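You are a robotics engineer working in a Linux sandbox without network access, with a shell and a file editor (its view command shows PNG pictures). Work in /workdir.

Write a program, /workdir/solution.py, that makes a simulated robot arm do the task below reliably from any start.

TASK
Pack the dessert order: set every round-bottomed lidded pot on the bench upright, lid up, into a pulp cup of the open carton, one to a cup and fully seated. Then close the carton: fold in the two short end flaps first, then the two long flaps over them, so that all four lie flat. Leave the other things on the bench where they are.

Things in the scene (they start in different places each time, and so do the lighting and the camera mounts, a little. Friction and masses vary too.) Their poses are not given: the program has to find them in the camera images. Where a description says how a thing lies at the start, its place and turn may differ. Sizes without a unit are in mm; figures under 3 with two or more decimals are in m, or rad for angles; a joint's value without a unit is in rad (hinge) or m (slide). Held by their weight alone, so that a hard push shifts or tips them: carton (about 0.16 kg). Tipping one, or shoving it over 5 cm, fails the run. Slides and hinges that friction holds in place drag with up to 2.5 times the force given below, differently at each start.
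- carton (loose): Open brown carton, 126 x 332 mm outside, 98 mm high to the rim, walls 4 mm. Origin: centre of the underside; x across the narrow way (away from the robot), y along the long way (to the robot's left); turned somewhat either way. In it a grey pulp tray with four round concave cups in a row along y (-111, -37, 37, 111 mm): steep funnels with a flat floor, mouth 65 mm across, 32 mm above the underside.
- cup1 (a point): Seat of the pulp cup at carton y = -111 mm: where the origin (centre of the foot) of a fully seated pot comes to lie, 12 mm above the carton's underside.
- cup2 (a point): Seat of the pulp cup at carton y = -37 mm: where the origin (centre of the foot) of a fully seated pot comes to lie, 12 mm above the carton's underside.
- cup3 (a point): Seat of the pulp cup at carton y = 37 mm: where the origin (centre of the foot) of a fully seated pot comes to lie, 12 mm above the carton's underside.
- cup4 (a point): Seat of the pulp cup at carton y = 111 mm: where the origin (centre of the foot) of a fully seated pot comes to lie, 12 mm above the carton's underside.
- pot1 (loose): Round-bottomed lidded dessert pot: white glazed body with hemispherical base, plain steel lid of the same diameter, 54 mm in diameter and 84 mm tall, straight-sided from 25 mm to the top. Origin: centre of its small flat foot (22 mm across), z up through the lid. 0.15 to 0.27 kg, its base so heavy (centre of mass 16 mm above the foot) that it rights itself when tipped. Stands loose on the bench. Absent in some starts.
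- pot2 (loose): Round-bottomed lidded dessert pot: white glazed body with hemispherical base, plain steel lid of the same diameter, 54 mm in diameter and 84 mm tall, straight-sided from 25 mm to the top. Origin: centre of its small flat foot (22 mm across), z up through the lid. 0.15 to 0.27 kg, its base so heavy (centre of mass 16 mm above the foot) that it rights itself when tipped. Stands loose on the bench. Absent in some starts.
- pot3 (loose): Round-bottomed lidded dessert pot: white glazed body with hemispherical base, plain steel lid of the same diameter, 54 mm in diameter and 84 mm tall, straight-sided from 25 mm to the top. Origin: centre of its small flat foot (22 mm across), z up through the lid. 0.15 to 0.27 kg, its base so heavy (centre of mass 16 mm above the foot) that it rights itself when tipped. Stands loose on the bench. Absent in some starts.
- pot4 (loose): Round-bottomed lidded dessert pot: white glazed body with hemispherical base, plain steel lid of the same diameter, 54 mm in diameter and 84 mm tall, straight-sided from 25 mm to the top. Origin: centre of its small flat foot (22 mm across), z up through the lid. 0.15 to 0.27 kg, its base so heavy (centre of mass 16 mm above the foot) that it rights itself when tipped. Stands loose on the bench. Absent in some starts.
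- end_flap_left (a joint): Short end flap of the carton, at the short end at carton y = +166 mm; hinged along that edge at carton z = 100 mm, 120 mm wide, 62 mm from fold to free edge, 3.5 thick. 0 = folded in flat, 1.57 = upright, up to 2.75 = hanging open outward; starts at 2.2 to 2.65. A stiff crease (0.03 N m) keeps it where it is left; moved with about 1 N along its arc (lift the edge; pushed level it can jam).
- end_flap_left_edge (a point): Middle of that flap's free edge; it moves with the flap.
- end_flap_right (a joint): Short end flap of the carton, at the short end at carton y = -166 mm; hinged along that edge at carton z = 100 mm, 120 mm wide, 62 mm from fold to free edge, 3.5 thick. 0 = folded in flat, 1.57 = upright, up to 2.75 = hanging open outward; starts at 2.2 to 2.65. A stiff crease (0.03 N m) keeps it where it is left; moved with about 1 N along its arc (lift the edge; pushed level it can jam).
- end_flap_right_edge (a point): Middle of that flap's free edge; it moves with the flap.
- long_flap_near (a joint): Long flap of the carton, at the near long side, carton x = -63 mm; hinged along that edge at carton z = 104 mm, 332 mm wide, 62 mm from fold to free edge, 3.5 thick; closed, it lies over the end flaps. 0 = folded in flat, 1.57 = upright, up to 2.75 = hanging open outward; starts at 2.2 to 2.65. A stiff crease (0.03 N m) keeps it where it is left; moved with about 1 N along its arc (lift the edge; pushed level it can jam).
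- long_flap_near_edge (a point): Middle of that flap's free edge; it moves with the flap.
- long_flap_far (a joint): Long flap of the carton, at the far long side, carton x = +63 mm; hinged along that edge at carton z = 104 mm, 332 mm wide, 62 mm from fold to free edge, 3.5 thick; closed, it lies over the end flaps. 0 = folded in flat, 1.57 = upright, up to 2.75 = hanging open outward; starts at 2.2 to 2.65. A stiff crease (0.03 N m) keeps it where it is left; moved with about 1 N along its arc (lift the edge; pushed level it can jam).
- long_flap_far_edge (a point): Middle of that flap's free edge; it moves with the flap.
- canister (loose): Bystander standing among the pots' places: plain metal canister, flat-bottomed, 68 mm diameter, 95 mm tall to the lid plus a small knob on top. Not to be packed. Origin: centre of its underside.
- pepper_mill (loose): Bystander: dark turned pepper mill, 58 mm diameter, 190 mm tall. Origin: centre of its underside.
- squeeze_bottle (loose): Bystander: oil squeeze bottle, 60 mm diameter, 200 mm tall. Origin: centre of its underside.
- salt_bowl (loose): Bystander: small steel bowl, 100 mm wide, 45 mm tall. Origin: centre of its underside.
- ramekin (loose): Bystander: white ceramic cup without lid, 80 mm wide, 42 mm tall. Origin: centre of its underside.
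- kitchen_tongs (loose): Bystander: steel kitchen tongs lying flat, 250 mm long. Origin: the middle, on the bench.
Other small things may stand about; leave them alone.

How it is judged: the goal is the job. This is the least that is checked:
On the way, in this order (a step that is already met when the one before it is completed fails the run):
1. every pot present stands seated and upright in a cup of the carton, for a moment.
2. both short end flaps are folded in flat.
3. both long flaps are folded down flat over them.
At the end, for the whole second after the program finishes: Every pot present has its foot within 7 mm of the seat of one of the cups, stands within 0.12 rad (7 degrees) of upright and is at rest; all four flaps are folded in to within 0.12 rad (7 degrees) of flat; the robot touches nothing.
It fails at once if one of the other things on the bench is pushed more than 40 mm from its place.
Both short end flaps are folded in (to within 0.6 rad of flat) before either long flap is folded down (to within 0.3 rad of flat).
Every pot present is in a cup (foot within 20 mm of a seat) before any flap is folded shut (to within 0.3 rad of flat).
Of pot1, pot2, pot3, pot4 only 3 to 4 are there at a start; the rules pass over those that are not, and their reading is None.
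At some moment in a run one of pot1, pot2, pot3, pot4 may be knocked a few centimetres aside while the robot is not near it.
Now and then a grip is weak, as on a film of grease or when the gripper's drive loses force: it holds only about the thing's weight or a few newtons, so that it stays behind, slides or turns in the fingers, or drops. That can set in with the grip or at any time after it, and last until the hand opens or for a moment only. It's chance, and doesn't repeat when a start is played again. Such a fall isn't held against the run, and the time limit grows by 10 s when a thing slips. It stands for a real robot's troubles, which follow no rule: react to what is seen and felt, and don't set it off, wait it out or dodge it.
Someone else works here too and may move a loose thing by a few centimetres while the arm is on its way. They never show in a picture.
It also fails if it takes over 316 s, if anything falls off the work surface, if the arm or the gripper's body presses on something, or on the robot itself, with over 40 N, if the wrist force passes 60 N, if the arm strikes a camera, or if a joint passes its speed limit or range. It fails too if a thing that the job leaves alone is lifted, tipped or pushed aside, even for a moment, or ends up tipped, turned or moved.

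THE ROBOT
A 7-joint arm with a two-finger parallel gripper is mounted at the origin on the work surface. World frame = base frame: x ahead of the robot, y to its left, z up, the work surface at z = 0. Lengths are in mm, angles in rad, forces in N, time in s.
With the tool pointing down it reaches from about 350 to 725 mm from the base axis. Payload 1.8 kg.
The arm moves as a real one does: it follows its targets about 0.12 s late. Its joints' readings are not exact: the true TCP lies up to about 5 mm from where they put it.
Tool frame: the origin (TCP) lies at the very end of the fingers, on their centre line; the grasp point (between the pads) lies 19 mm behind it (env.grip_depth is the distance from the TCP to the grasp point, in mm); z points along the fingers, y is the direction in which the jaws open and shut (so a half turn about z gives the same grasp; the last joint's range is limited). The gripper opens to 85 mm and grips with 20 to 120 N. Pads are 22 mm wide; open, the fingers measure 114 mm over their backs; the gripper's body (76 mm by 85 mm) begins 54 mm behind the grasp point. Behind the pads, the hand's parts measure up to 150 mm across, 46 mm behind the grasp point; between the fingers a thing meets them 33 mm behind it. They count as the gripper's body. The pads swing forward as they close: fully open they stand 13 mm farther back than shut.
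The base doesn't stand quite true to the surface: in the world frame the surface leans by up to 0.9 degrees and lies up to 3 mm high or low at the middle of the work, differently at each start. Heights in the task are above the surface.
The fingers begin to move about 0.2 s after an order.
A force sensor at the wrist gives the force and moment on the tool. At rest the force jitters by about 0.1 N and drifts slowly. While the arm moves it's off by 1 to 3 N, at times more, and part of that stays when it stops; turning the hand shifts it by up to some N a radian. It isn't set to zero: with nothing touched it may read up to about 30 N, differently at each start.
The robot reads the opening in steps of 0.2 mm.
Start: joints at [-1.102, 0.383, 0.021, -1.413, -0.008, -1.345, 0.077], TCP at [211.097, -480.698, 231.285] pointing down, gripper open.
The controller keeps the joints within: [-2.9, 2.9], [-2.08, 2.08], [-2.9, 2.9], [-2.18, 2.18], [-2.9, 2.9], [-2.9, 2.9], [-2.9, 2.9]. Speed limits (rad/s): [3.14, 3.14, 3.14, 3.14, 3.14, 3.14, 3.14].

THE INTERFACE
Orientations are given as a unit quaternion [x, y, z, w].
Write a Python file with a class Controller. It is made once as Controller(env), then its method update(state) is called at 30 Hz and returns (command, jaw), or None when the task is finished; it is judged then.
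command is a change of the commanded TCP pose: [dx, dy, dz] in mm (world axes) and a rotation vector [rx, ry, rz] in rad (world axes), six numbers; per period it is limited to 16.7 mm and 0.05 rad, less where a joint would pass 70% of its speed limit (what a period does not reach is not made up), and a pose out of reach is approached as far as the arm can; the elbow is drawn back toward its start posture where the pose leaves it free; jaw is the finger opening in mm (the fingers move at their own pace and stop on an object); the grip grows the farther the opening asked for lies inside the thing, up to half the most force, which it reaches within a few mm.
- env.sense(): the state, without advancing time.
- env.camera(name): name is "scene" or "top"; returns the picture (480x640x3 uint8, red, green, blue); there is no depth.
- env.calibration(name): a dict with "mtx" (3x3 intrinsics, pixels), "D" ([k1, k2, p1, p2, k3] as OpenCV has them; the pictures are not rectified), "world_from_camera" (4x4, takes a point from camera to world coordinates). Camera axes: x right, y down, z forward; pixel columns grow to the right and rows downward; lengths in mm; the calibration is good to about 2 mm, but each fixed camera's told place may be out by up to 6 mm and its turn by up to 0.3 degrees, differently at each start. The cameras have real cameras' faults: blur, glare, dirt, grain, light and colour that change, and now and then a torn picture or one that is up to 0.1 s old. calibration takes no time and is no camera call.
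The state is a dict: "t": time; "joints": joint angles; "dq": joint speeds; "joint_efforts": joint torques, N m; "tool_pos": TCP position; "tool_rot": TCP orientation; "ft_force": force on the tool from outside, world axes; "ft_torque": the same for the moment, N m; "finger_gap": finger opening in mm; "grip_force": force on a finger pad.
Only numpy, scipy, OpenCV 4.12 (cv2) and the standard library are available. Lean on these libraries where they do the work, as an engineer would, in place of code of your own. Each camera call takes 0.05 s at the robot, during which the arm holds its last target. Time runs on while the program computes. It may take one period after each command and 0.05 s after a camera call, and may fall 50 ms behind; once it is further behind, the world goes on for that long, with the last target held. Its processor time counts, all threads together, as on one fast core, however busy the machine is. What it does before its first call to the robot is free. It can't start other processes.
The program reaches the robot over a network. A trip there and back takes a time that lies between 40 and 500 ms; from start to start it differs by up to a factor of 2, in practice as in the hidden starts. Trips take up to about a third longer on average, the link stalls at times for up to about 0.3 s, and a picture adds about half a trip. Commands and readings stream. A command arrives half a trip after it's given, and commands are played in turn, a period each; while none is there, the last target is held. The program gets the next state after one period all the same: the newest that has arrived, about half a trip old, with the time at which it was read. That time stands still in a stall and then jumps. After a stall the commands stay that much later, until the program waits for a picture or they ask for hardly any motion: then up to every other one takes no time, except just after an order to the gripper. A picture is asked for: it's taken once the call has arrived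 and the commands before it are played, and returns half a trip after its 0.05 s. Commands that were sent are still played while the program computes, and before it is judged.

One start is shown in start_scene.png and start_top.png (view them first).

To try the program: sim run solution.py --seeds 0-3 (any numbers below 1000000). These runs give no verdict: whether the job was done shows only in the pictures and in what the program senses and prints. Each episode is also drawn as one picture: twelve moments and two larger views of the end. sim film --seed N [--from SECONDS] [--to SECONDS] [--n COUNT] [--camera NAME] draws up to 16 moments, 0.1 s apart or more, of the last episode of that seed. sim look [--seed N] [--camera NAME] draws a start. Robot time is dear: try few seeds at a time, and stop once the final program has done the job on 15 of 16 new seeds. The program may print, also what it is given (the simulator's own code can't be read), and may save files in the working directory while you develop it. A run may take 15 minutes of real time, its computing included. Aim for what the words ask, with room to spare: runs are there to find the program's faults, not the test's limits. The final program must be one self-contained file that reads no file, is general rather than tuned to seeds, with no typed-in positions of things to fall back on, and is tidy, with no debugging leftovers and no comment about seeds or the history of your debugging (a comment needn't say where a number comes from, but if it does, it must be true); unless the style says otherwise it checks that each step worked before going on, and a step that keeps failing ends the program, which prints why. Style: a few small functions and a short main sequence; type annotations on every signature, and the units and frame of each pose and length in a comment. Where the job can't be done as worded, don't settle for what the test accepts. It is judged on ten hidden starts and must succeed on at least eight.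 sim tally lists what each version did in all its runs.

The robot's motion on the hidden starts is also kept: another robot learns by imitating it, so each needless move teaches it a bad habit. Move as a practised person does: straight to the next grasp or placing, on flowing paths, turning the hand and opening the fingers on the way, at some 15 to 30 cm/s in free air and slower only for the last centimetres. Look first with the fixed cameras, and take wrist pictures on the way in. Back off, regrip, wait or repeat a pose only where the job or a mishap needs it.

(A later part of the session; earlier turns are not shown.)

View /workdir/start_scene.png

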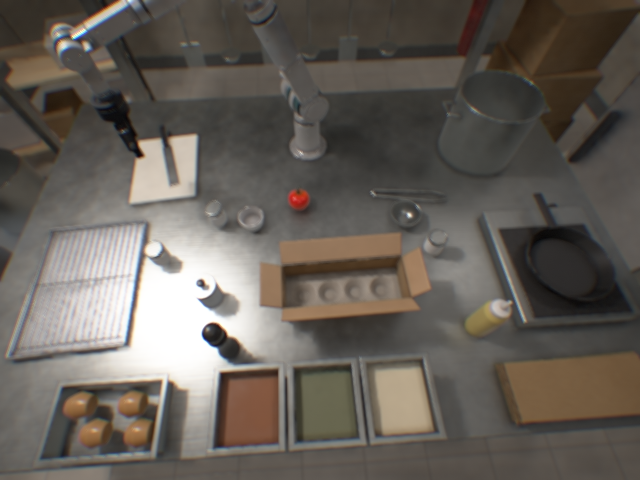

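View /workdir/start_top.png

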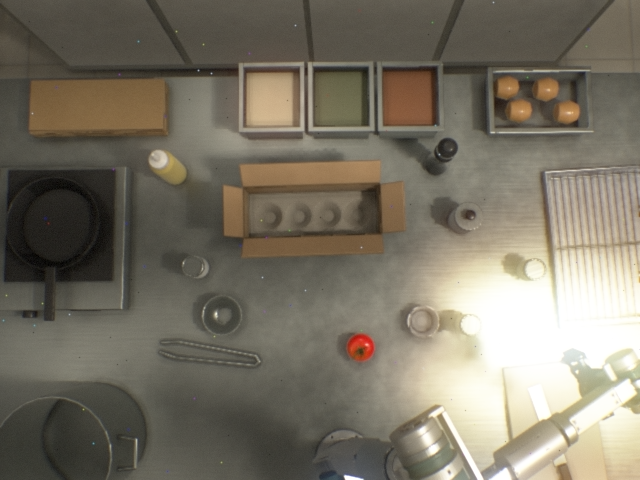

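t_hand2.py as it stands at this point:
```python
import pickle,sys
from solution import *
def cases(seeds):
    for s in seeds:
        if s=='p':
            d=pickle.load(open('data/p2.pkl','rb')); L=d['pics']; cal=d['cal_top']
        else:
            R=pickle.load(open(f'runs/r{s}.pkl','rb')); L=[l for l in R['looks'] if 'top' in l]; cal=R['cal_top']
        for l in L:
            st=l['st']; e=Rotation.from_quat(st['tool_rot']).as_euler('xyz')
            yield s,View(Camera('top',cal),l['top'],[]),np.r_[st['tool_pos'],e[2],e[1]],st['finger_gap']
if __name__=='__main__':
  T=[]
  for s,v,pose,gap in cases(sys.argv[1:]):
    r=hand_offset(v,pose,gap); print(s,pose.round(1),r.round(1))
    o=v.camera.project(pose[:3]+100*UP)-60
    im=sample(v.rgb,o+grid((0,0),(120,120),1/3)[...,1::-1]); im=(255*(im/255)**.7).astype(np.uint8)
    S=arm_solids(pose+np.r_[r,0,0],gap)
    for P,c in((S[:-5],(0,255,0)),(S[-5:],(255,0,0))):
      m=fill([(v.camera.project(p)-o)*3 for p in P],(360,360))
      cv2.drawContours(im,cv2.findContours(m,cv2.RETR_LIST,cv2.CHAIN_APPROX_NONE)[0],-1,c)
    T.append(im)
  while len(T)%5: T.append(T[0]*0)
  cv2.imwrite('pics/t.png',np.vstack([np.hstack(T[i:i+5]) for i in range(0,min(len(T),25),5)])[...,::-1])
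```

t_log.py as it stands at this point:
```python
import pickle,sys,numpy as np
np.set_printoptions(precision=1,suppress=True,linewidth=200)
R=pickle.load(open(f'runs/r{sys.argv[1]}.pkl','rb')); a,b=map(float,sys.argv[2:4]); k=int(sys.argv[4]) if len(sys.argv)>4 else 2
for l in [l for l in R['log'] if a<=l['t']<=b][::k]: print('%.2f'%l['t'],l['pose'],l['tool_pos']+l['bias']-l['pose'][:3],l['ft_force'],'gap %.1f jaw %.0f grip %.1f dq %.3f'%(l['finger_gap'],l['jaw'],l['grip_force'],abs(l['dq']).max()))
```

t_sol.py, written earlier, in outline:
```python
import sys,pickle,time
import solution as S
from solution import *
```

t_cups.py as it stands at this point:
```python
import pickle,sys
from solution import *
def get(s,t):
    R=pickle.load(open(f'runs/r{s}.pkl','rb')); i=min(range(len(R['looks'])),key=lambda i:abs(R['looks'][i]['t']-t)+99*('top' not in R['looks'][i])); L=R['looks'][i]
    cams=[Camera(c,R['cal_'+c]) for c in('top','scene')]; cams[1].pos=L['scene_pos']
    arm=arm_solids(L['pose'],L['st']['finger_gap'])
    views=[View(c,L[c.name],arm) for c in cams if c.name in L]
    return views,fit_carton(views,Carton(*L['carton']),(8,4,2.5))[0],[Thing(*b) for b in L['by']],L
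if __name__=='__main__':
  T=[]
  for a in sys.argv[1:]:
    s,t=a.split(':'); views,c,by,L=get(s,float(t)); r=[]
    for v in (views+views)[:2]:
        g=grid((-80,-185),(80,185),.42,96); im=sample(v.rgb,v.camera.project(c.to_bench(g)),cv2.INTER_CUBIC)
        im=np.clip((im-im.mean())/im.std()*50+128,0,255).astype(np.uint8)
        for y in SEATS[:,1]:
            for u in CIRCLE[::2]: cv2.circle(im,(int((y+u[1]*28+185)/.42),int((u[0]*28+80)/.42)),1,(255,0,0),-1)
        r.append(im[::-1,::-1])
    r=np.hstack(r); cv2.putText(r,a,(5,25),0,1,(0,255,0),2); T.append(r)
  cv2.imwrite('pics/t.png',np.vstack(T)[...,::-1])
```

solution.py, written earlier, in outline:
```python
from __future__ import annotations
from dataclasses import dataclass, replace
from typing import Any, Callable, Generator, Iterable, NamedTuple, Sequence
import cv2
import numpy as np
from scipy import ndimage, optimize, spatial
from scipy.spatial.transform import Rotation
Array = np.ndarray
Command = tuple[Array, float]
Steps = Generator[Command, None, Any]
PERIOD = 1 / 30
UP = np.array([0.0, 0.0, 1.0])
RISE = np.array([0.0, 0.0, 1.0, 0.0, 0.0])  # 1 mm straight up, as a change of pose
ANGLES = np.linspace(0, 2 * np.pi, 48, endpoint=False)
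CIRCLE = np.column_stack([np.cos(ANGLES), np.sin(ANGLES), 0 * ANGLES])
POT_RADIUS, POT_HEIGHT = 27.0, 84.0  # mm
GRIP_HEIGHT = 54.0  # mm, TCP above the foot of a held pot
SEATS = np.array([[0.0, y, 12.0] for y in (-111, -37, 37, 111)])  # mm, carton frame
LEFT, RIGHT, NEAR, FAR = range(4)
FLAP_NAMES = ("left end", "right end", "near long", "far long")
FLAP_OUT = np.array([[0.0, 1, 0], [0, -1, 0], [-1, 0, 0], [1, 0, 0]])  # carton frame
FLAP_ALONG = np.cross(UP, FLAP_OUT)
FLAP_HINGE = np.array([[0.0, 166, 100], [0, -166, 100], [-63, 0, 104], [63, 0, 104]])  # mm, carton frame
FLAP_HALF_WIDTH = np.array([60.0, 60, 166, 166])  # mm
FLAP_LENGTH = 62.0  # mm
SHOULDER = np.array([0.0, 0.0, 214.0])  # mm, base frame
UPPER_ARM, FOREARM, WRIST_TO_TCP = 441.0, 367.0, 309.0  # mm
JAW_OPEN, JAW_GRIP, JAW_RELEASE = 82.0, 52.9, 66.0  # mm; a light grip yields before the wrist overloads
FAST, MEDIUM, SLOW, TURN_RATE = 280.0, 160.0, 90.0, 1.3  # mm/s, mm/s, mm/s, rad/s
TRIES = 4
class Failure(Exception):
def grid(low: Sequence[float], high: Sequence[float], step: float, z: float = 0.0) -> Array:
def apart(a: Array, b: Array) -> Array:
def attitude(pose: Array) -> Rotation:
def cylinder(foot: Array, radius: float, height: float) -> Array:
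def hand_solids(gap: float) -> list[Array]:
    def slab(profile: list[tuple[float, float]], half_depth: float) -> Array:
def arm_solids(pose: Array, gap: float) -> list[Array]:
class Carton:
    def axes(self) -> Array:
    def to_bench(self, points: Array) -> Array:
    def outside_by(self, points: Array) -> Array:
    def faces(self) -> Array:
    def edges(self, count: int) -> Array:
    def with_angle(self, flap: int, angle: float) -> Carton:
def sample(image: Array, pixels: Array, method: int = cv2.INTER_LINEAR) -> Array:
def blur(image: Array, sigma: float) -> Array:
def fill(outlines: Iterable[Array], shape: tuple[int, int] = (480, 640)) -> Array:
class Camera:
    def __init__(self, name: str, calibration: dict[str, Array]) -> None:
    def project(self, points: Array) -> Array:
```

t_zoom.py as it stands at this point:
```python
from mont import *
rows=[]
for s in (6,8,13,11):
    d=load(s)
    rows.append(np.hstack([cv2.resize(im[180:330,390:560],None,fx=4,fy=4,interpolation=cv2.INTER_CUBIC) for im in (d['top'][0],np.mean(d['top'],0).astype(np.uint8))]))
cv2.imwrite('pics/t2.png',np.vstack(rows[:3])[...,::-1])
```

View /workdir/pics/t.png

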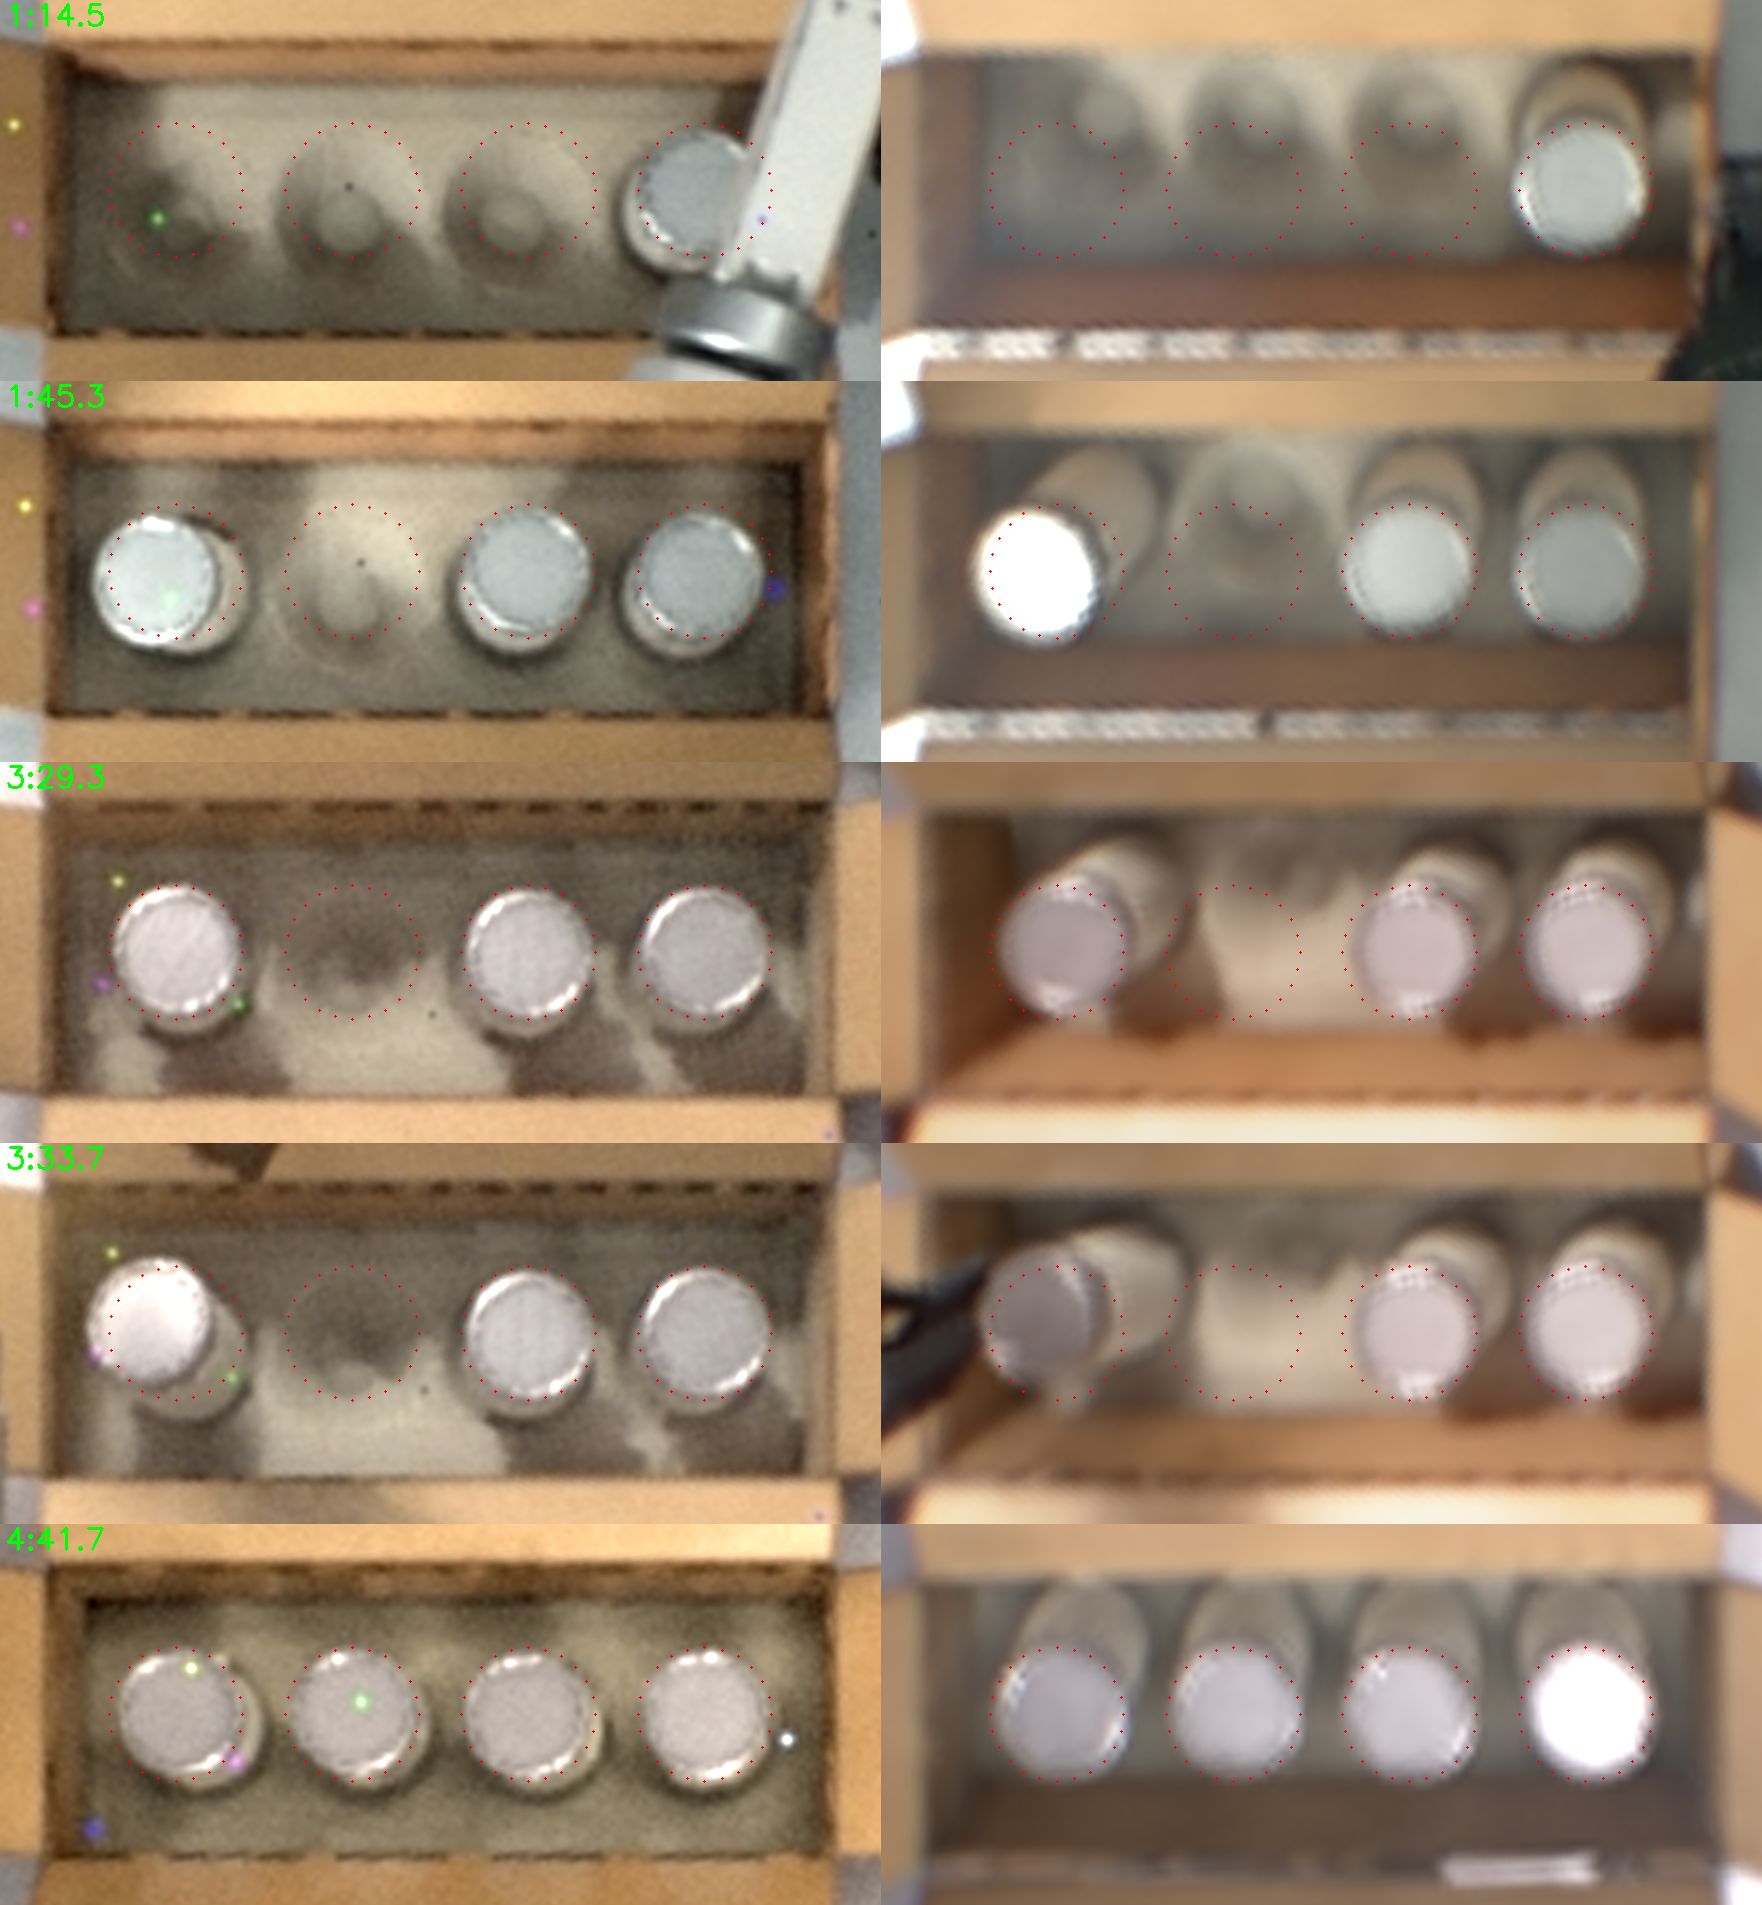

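```bash
cd /workdir; python3 t_hand2.py 4 | head -25; python3 t_log.py 4 45.9 46.7 1; python3 t_log.py 4 47.8 49.2 2
cat > t_loc.py <<'E'
from t_sol import *
import pickle
P=[]
for s in range(60):
    d,views,c,share,by,pots,T=start(s)
    for p in pots: P.append((s,views[0].camera,views[0].gray,views[0].rgb.astype(np.uint8),p.foot,c))
pickle.dump(P,open('data/pots.pkl','wb'))
E
python3 t_loc.py
cat > t_loc2.py <<'E'
from solution import *
import pickle
P=pickle.load(open('data/pots.pkl','rb'))
def show(P,feet,name='pics/t2.png'):
  T=[]
  for (s,cam,g,rgb,_,c),foot in zip(P,feet):
    a=sample(rgb,cam.project(grid(foot-45,foot+44.9,.6,84)),cv2.INTER_CUBIC).astype(float); a=np.clip((a-a.mean())/(a.std()+3)*45+128,0,255).astype(np.uint8)
    for u in CIRCLE[::3]: cv2.circle(a,(int(round(75+u[1]*27/.6)),int(round(75+u[0]*27/.6))),1,(255,0,0),-1)
    cv2.putText(a,str(s),(2,12),0,.4,(0,255,0)); T.append(a)
  while len(T)%12: T.append(T[0]*0)
  cv2.imwrite(name,np.vstack([np.hstack(T[i:i+12]) for i in range(0,len(T),12)])[...,::-1])
if __name__=='__main__': show(P[:96],[p[4] for p in P])
E
python3 t_loc2.py
```

View /workdir/pics/t.png

View /workdir/pics/t2.png

```text
4 [ 214.5 -477.6  229.3   -1.2    0. ] [-8.  -1.9  0. ]
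4 [ 433.  -478.2  181.1   -1.7   -0. ] [-6.4 -3.4  0. ]
4 [535.8  -1.8 215.8  -1.7  -0. ] [-3.5  0.7  0. ]
4 [ 485.7 -394.   179.3   -1.7    0. ] [-7.2 -2.8  0. ]
4 [544.3  72.1 215.5  -1.7  -0. ] [-3.5 -0.8  0. ]
4 [ 658.9 -244.5  179.7   -1.5    0. ] [-5.1 -1.4  0. ]
4 [553.8 145.8 214.9  -1.7  -0. ] [-1.4  0.7  0. ]
4 [ 342.3 -288.2  179.8   -1.7    0. ] [-3.5  0.7  0. ]
4 [566.2 208.3 216.   -1.7  -0. ] [-1.4 -0.   0. ]
4 [579.2 326.9 171.4  -1.7  -0. ] [-0.7 -2.2  0. ]
4 [549.1 126.9 190.6  -1.7   0. ] [-2.2  2.8  0. ]
4 [551.2 133.4 214.   -1.7  -0. ] [-2.8 -2.9  0. ]
4 [579.4 325.8 174.6  -1.7  -0. ] [-0.7 -0.8  0. ]
4 [546.4 131.1 190.1  -1.7   0. ] [-2.2  3.5  0. ]
4 [551.1 134.7 214.2  -1.7  -0. ] [-2.1 -0.7  0. ]
4 [579.7 323.7 174.4  -1.7  -0. ] [-0.7 -0.8  0. ]
4 [545.9 128.5 190.4  -1.4   0. ] [-2.9  2.8  0. ]
4 [550.5 136.6 215.4  -1.7   0. ] [1.4 0.7 0. ]
4 [579.7 323.6 173.2  -1.7  -0. ] [ 0.  -2.2  0. ]
4 [546.1 131.8 190.3  -1.7   0. ] [-2.2  3.5  0. ]
4 [551.  133.2 214.7  -1.7  -0. ] [-4.2 -1.5  0. ]
4 [580.2 322.7 174.   -1.7  -0. ] [-0.7 -1.5  0. ]
4 [ 4.270e+02  1.155e+02  1.795e+02 -1.000e-01  0.000e+00] [-1.5  2.8  0. ]
4 [ 5.743e+02  9.330e+01  1.943e+02 -1.000e-01  0.000e+00] [-2.9 -2.2  0. ]
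45.91 [547.8 129.7 193.5  -1.7   0. ] [ -4.1  -7.2 -71. ] [-7.6  0.3 -3.3] gap 53.1 jaw 53 grip 12.8 dq 0.637
45.93 [548.3 130.9 200.1  -1.7   0. ] [ -4.6  -8.3 -70.7] [-7.4  0.7 -2.1] gap 53.1 jaw 53 grip 12.9 dq 0.652
45.97 [548.8 132.2 205.6  -1.7   0. ] [ -5.   -9.2 -66.9] [-7.7 -0.1 -2.9] gap 53.1 jaw 53 grip 12.9 dq 0.667
46.02 [549.3 133.4 209.7  -1.7   0. ] [ -5.5  -9.9 -57.2] [-9.3 -1.3 -2.8] gap 53.1 jaw 53 grip 12.8 dq 0.691
46.04 [549.6 134.3 212.6  -1.7   0. ] [ -5.8 -10.7 -53.3] [-8.4 -1.2 -3.1] gap 53.1 jaw 53 grip 12.8 dq 0.698
46.08 [549.9 134.9 214.4  -1.7   0. ] [ -6.  -10.9 -46.2] [-8.7 -0.4 -0.9] gap 53.1 jaw 53 grip 12.8 dq 0.632
46.10 [550.  135.3 215.4  -1.7   0. ] [ -5.8 -10.8 -40.8] [-7.4 -1.2 -2.2] gap 53.1 jaw 53 grip 12.9 dq 0.598
46.14 [550.1 135.5 215.9  -1.7   0. ] [ -5.  -10.  -31.4] [-7.7 -1.9 -1.9] gap 53.1 jaw 53 grip 12.8 dq 0.548
46.17 [550.1 135.5 216.   -1.7   0. ] [ -4.4  -9.  -24.7] [-8.7 -1.1 -3.3] gap 53.1 jaw 53 grip 12.9 dq 0.476
46.22 [550.1 135.5 216.   -1.7   0. ] [ -3.7  -7.8 -17.6] [-8.  -1.1 -3.6] gap 53.1 jaw 53 grip 12.9 dq 0.378
46.24 [550.1 135.5 216.   -1.7   0. ] [ -3.3  -7.1 -14.3] [-8.5 -0.6 -2.2] gap 53.1 jaw 53 grip 12.9 dq 0.317
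46.27 [550.1 135.5 216.   -1.7   0. ] [ -2.9  -6.3 -10.8] [-8.3 -0.8 -3.1] gap 53.1 jaw 53 grip 12.8 dq 0.239
46.32 [550.1 135.5 216.   -1.7   0. ] [-2.4 -5.3 -7.6] [-7.8 -0.8 -3.8] gap 53.1 jaw 53 grip 12.9 dq 0.155
46.35 [548.8 133.6 213.7  -1.7   0. ] [-0.9 -2.8 -3.6] [-7.8 -0.4 -3.5] gap 53.1 jaw 53 grip 12.9 dq 0.107
46.56 [548.8 133.7 213.3  -1.7   0. ] [0.1 0.3 1.1] [-7.5  0.  -3.9] gap 53.1 jaw 53 grip 12.9 dq 0.019
46.59 [548.9 133.7 212.3  -1.7   0. ] [0.2 0.6 2.3] [-7.4 -0.  -4.1] gap 53.1 jaw 53 grip 12.8 dq 0.017
46.63 [548.9 133.8 210.8  -1.7   0. ] [0.2 0.9 4.2] [-7.3  0.2 -4.2] gap 53.1 jaw 53 grip 12.9 dq 0.011
46.66 [549.  133.9 208.5  -1.7   0. ] [0.1 1.1 6.7] [-7.2  0.  -4.1] gap 53.1 jaw 53 grip 12.9 dq 0.014
46.69 [549.2 134.  205.4  -1.7   0. ] [-0.1  1.2 10. ] [-8.1  0.2 -4.5] gap 53.1 jaw 53 grip 12.8 dq 0.063
47.83 [550.2 135.2  73.2  -1.7   0. ] [ 1.6  0.4 22.9] [-6.3  0.6 -4.5] gap 53.1 jaw 53 grip 12.9 dq 0.216
47.89 [550.2 135.2  73.   -1.7   0. ] [ 1.5  0.6 16.8] [-7.   0.8 -3.1] gap 53.1 jaw 53 grip 12.9 dq 0.195
47.94 [550.2 135.2  73.   -1.7   0. ] [ 1.4  0.6 12.7] [-7.7  0.1 -3.6] gap 53.1 jaw 53 grip 12.9 dq 0.173
48.02 [550.2 135.2  73.   -1.7   0. ] [1.3 0.6 7.2] [-7.6  0.2 -3.6] gap 53.1 jaw 53 grip 12.9 dq 0.113
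48.09 [550.2 135.2  73.   -1.7   0. ] [1.2 0.6 4.4] [-7.4  0.1 -3.8] gap 53.1 jaw 53 grip 12.9 dq 0.059
48.16 [550.2 135.2  72.5  -1.7   0. ] [ 1.5 -0.3  4. ] [-8.  -0.8 -2.4] gap 53.1 jaw 53 grip 12.9 dq 0.050
48.23 [550.2 135.2  72.1  -1.7   0. ] [ 1.4 -0.8  4. ] [-8.6 -0.5 -1.8] gap 53.1 jaw 53 grip 12.9 dq 0.033
48.29 [550.2 135.2  71.7  -1.7   0. ] [ 1.7 -1.5  4. ] [-8.6 -0.7 -3.2] gap 53.1 jaw 53 grip 12.9 dq 0.026
48.37 [550.2 135.2  71.4  -1.7   0. ] [ 2.3 -2.3  4. ] [-7.3 -0.9 -2.8] gap 53.1 jaw 53 grip 12.9 dq 0.020
48.42 [550.2 135.2  71.3  -1.7   0. ] [ 2.3 -2.1  4. ] [-7.9 -1.  -1.2] gap 53.1 jaw 53 grip 13.0 dq 0.012
48.48 [550.2 135.2  71.2  -1.7   0. ] [ 2.2 -2.1  4. ] [-7.9 -1.2 -0.7] gap 53.1 jaw 53 grip 13.1 dq 0.013
48.56 [550.2 135.2  71.   -1.7   0. ] [ 2.2 -2.2  4. ] [-8.7 -2.   0.8] gap 53.1 jaw 53 grip 13.2 dq 0.013
48.62 [550.2 135.2  75.4  -1.7   0. ] [ 2.1 -2.2 -0.6] [-9.2 -2.2  1.5] gap 53.1 jaw 66 grip 13.2 dq 0.004
48.68 [550.2 135.2  75.4  -1.7   0. ] [ 2.1 -2.2 -0.6] [-9.3 -2.3  2.4] gap 53.1 jaw 66 grip 13.3 dq 0.018
48.76 [550.2 135.2  75.4  -1.7   0. ] [ 2.  -2.4 -0.8] [-9.1 -2.5  1.2] gap 53.1 jaw 66 grip 13.2 dq 0.027
48.83 [550.2 135.2  75.4  -1.7   0. ] [ 1.6 -2.3 -0.9] [-7.2 -2.  -1.3] gap 53.1 jaw 66 grip 13.0 dq 0.070
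48.89 [550.2 135.2  75.4  -1.7   0. ] [ 0.2 -1.3 -1.2] [-7.9 -2.  -1.8] gap 53.1 jaw 66 grip 13.0 dq 0.130
48.96 [550.2 135.2  75.8  -1.7   0. ] [-0.7  3.1 -1.9] [-6.7  0.2 -1.8] gap 61.3 jaw 66 grip 0.0 dq 0.048
49.03 [550.2 135.2  78.3  -1.7   0. ] [-1.9  4.5 -4.1] [-7.3 -0.8 -1.5] gap 65.9 jaw 66 grip 0.0 dq 0.053
49.09 [550.2 135.2  85.   -1.7   0. ] [ -2.3   6.8 -10.8] [-7.   1.4 -2.9] gap 65.9 jaw 66 grip 0.0 dq 0.020
49.16 [550.3 135.6  96.7  -1.7   0. ] [ -1.1   3.8 -21.4] [-7.7 -0.2 -2.2] gap 65.9 jaw 66 grip 0.0 dq 0.093
```

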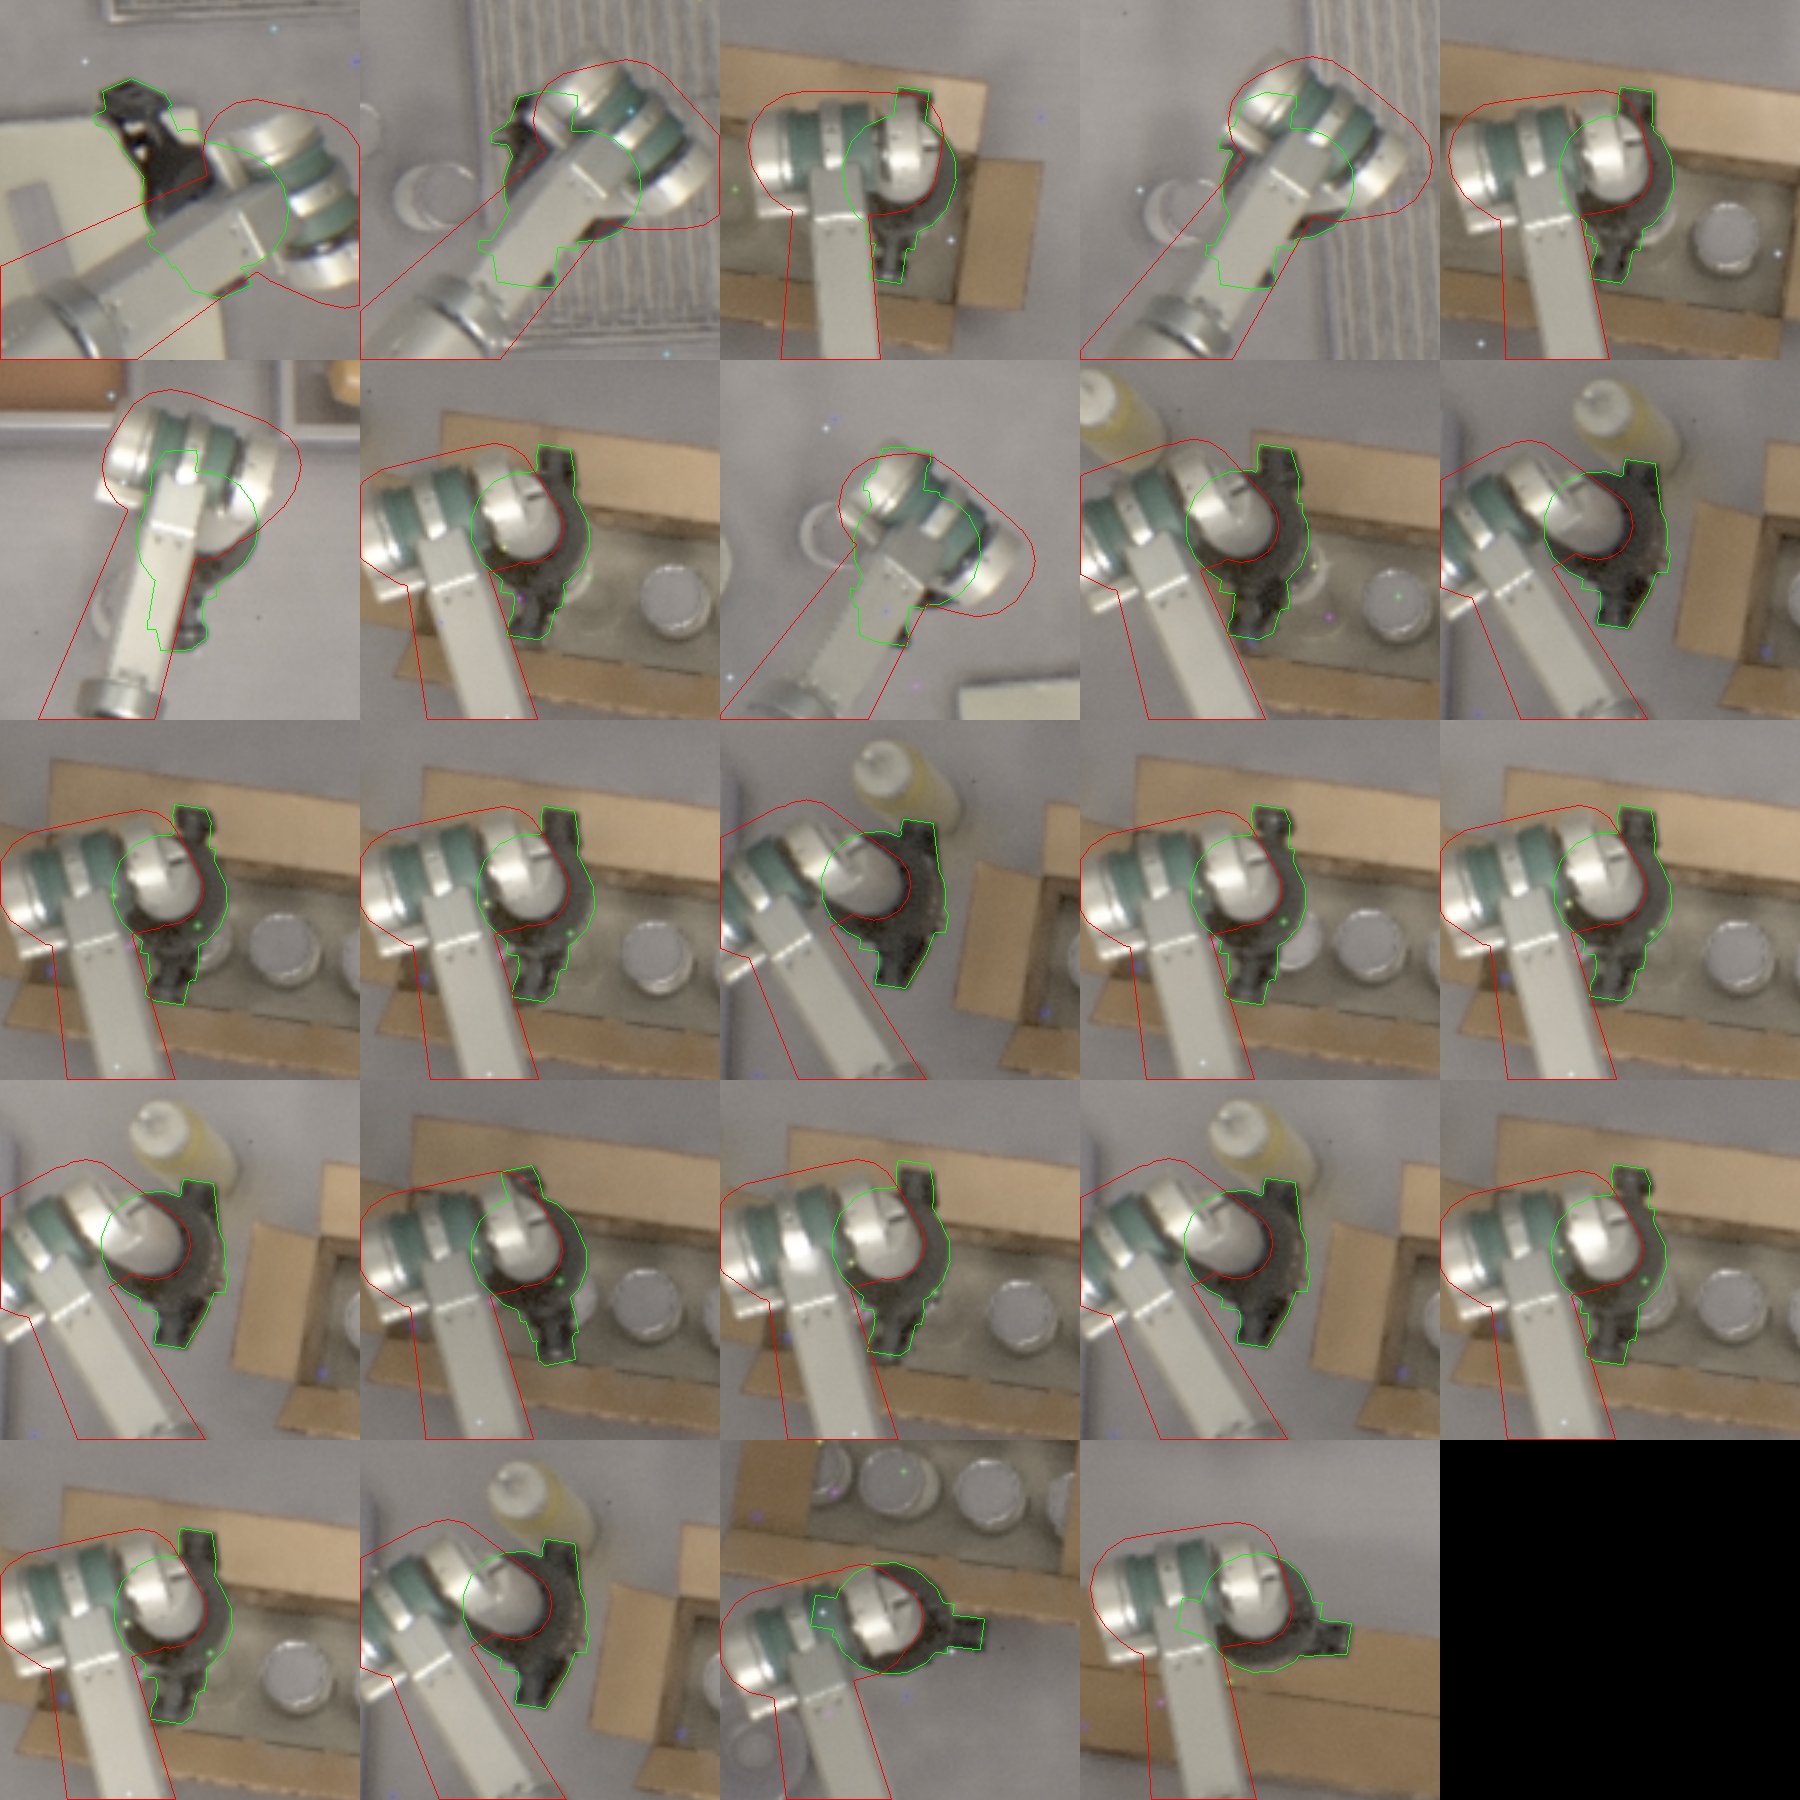

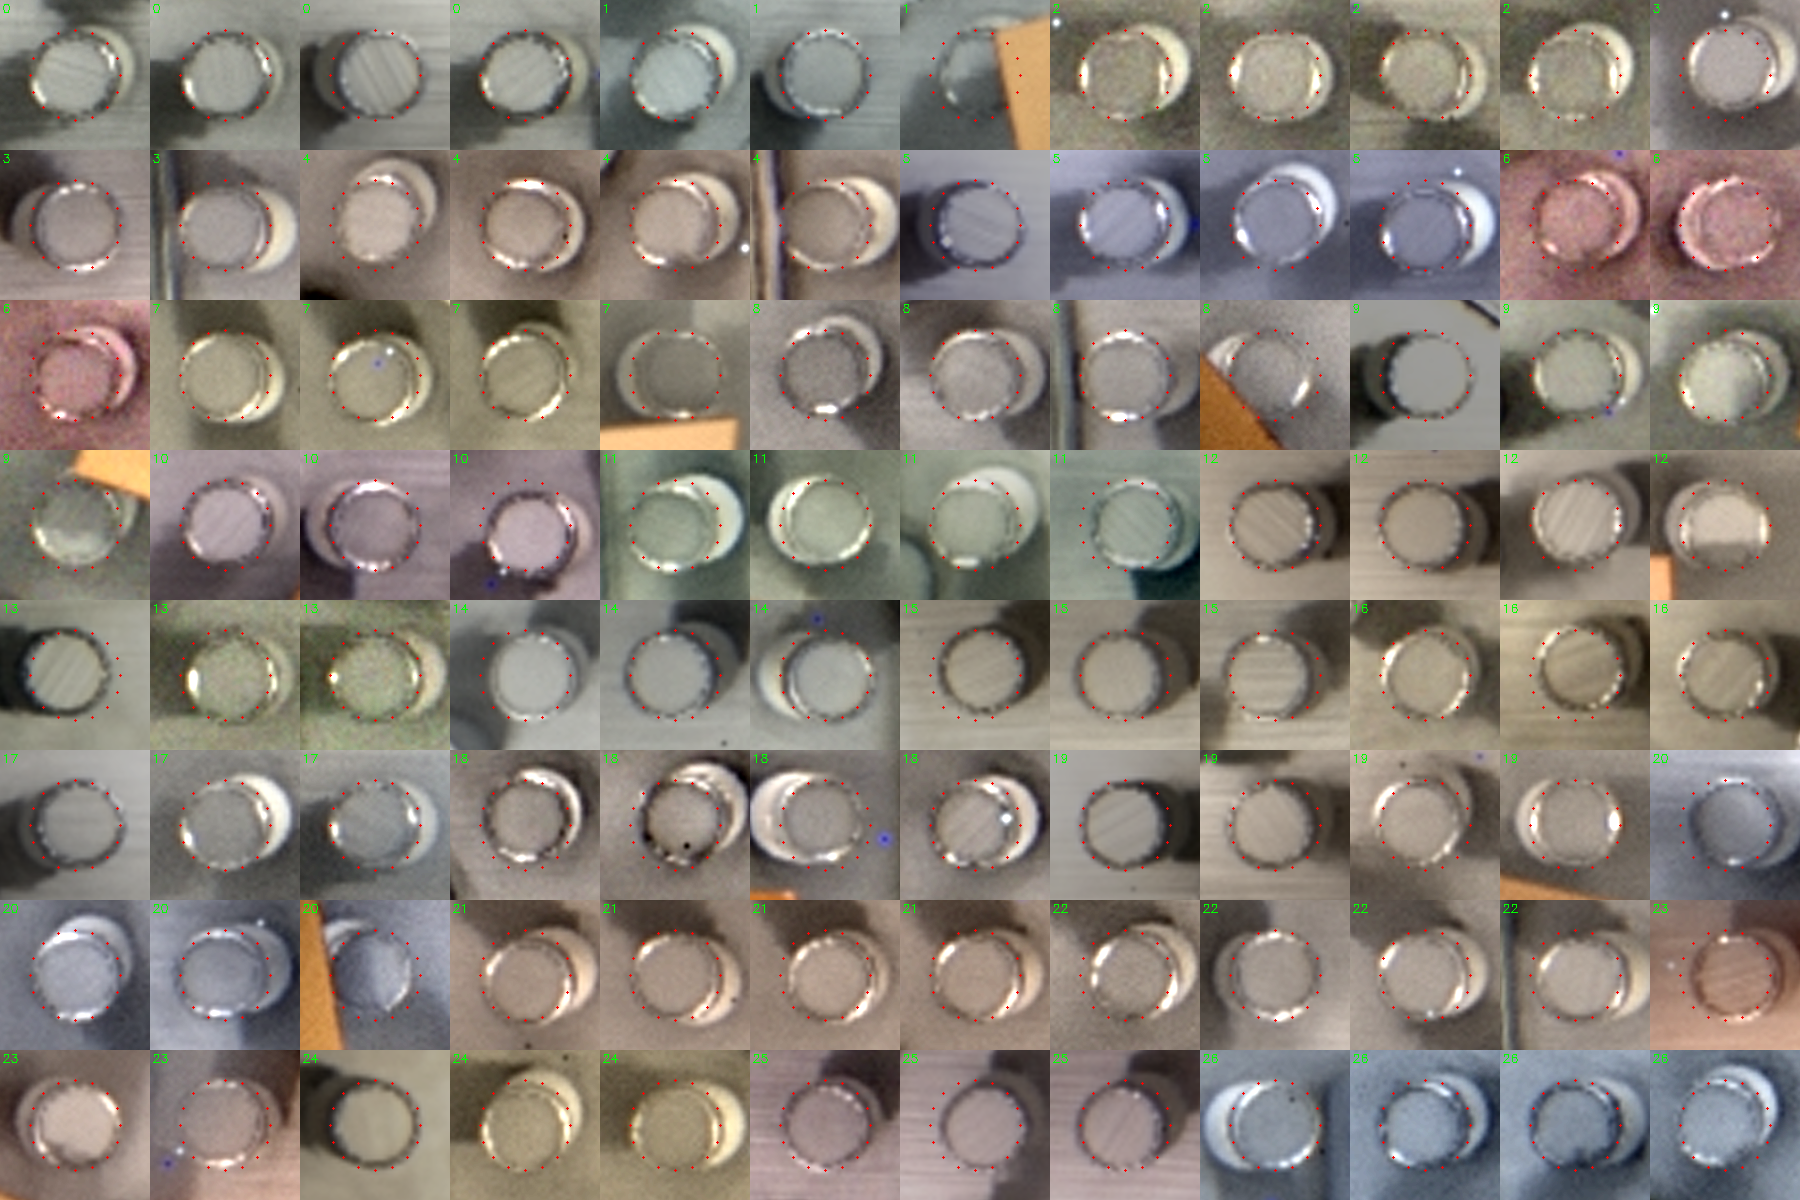

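```bash
cd /workdir; cat > t_loc3.py <<'E'
from t_loc2 import *
from t_cups import get
import sys
def refine(cam,gray,lid,seen,reach=12,sig=1.0,rin=(13,18.5),rim=(21.5,27.5),rout=(31,35),wo=.5,eps=1.):
    n=reach+38
    px=cam.project(grid(lid-n,lid+n+.5,1,lid[2])); vis=sample(seen,px)
    g=np.hypot(*np.gradient(blur(sample(gray,px,cv2.INTER_CUBIC),sig)))
    c=np.log(g+eps*np.median(g)); c=(c-np.average(c,weights=vis+1e-6))*vis
    k=grid((-38,-38),(38.5,38.5),1); r=apart(k,np.zeros(3))
    belly=cam.slide(lid-59*UP,lid[2])-lid
    band=lambda a,b:np.clip(np.minimum(r-a,b-r)+.5,0,1)
    parts=[band(*rim),band(*rin),band(*rout)*(apart(k,belly)>31)]
    t=parts[0]/parts[0].sum()*(1)-parts[1]/parts[1].sum()*(1-wo*.5)-wo*.5*parts[2]/parts[2].sum()
    m=cv2.matchTemplate(c.astype(np.float32),t.astype(np.float32),cv2.TM_CCORR)
    i=np.unravel_index(m.argmax(),m.shape)
    return lid+np.r_[np.array(i)-reach,0],m[i]
if __name__=='__main__':
  np.set_printoptions(precision=1,suppress=True,linewidth=200)
  F=[];S=[]
  for s,cam,g,rgb,foot,c in P:
    l,q=refine(cam,g,foot+84*UP,cam.clear_of(c.faces()[:4],1)); F.append(l-84*UP); S.append(q)
  d=np.array([apart(f,p[4]) for f,p in zip(F,P)]); print(np.percentile(d,[50,90,99,100]),np.percentile(S,[0,1,5,50])*100)
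  o=np.argsort(-d)[:72]; show([P[i] for i in o],[F[i] for i in o])
  for a in '0:36 0:47.4 1:45.3 2:41.3 3:29.3 3:33.7 4:41.7 4:77.6 1:63.5 1:87'.split():
    s,t=a.split(':'); views,c,by,L=get(s,float(t)); v=views[0]
    r=[refine(v.camera,v.gray,x+84*UP,v.clear*v.camera.clear_of(c.faces()[:4],1),20) for x in c.to_bench(SEATS)]
    print(a,[((l-x)[:2],round(float(q),2)) for (l,q),x in zip(r,c.to_bench(SEATS))])
E
python3 t_loc3.py | sed 's/array//g'
```

View /workdir/pics/t2.png

```text
[ 3.   5.8  7.2 11.4] [19.8 41.2 54.1 86.3]
0:36 [(([ 0., -3.]), 0.82), (([1., 0.]), 0.7), (([-3.,  4.]), 0.68), (([ -5., -20.]), 0.16)]
0:47.4 [(([ 0., -3.]), 0.84), (([ 0., -1.]), 0.71), (([-1.,  4.]), 0.87), (([1., 1.]), 0.88)]
1:45.3 [(([-2.,  0.]), 0.8), (([ 0., -1.]), 0.69), (([20.,  0.]), 0.23), (([-6.,  9.]), 1.02)]
2:41.3 [(([ 1., -1.]), 0.74), (([2., 0.]), 0.74), (([2., 2.]), 0.73), (([2., 3.]), 0.72)]
3:29.3 [(([1., 0.]), 0.88), (([0., 0.]), 0.89), (([-18.,  20.]), 0.19), (([1., 0.]), 1.0)]
3:33.7 [(([2., 0.]), 0.88), (([0., 0.]), 0.9), (([ 16., -19.]), 0.25), (([ 0., 13.]), 1.05)]
4:41.7 [(([-1.,  0.]), 0.68), (([0., 1.]), 0.66), (([ 0., -1.]), 0.67), (([0., 0.]), 0.66)]
4:77.6 [(([-2., -1.]), 0.72), (([-1.,  1.]), 0.74), (([-4.,  7.]), 0.62), (([ 0., -1.]), 0.71)]
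1:63.5 [(([-2., -1.]), 0.72), (([ 0., -2.]), 0.8), (([20.,  7.]), 0.19), (([-10.,  11.]), 1.15)]
1:87 [(([ 0., -1.]), 0.8), (([ 0., -2.]), 0.78), (([19., 18.]), 0.34), (([ -7., -10.]), 0.59)]
```

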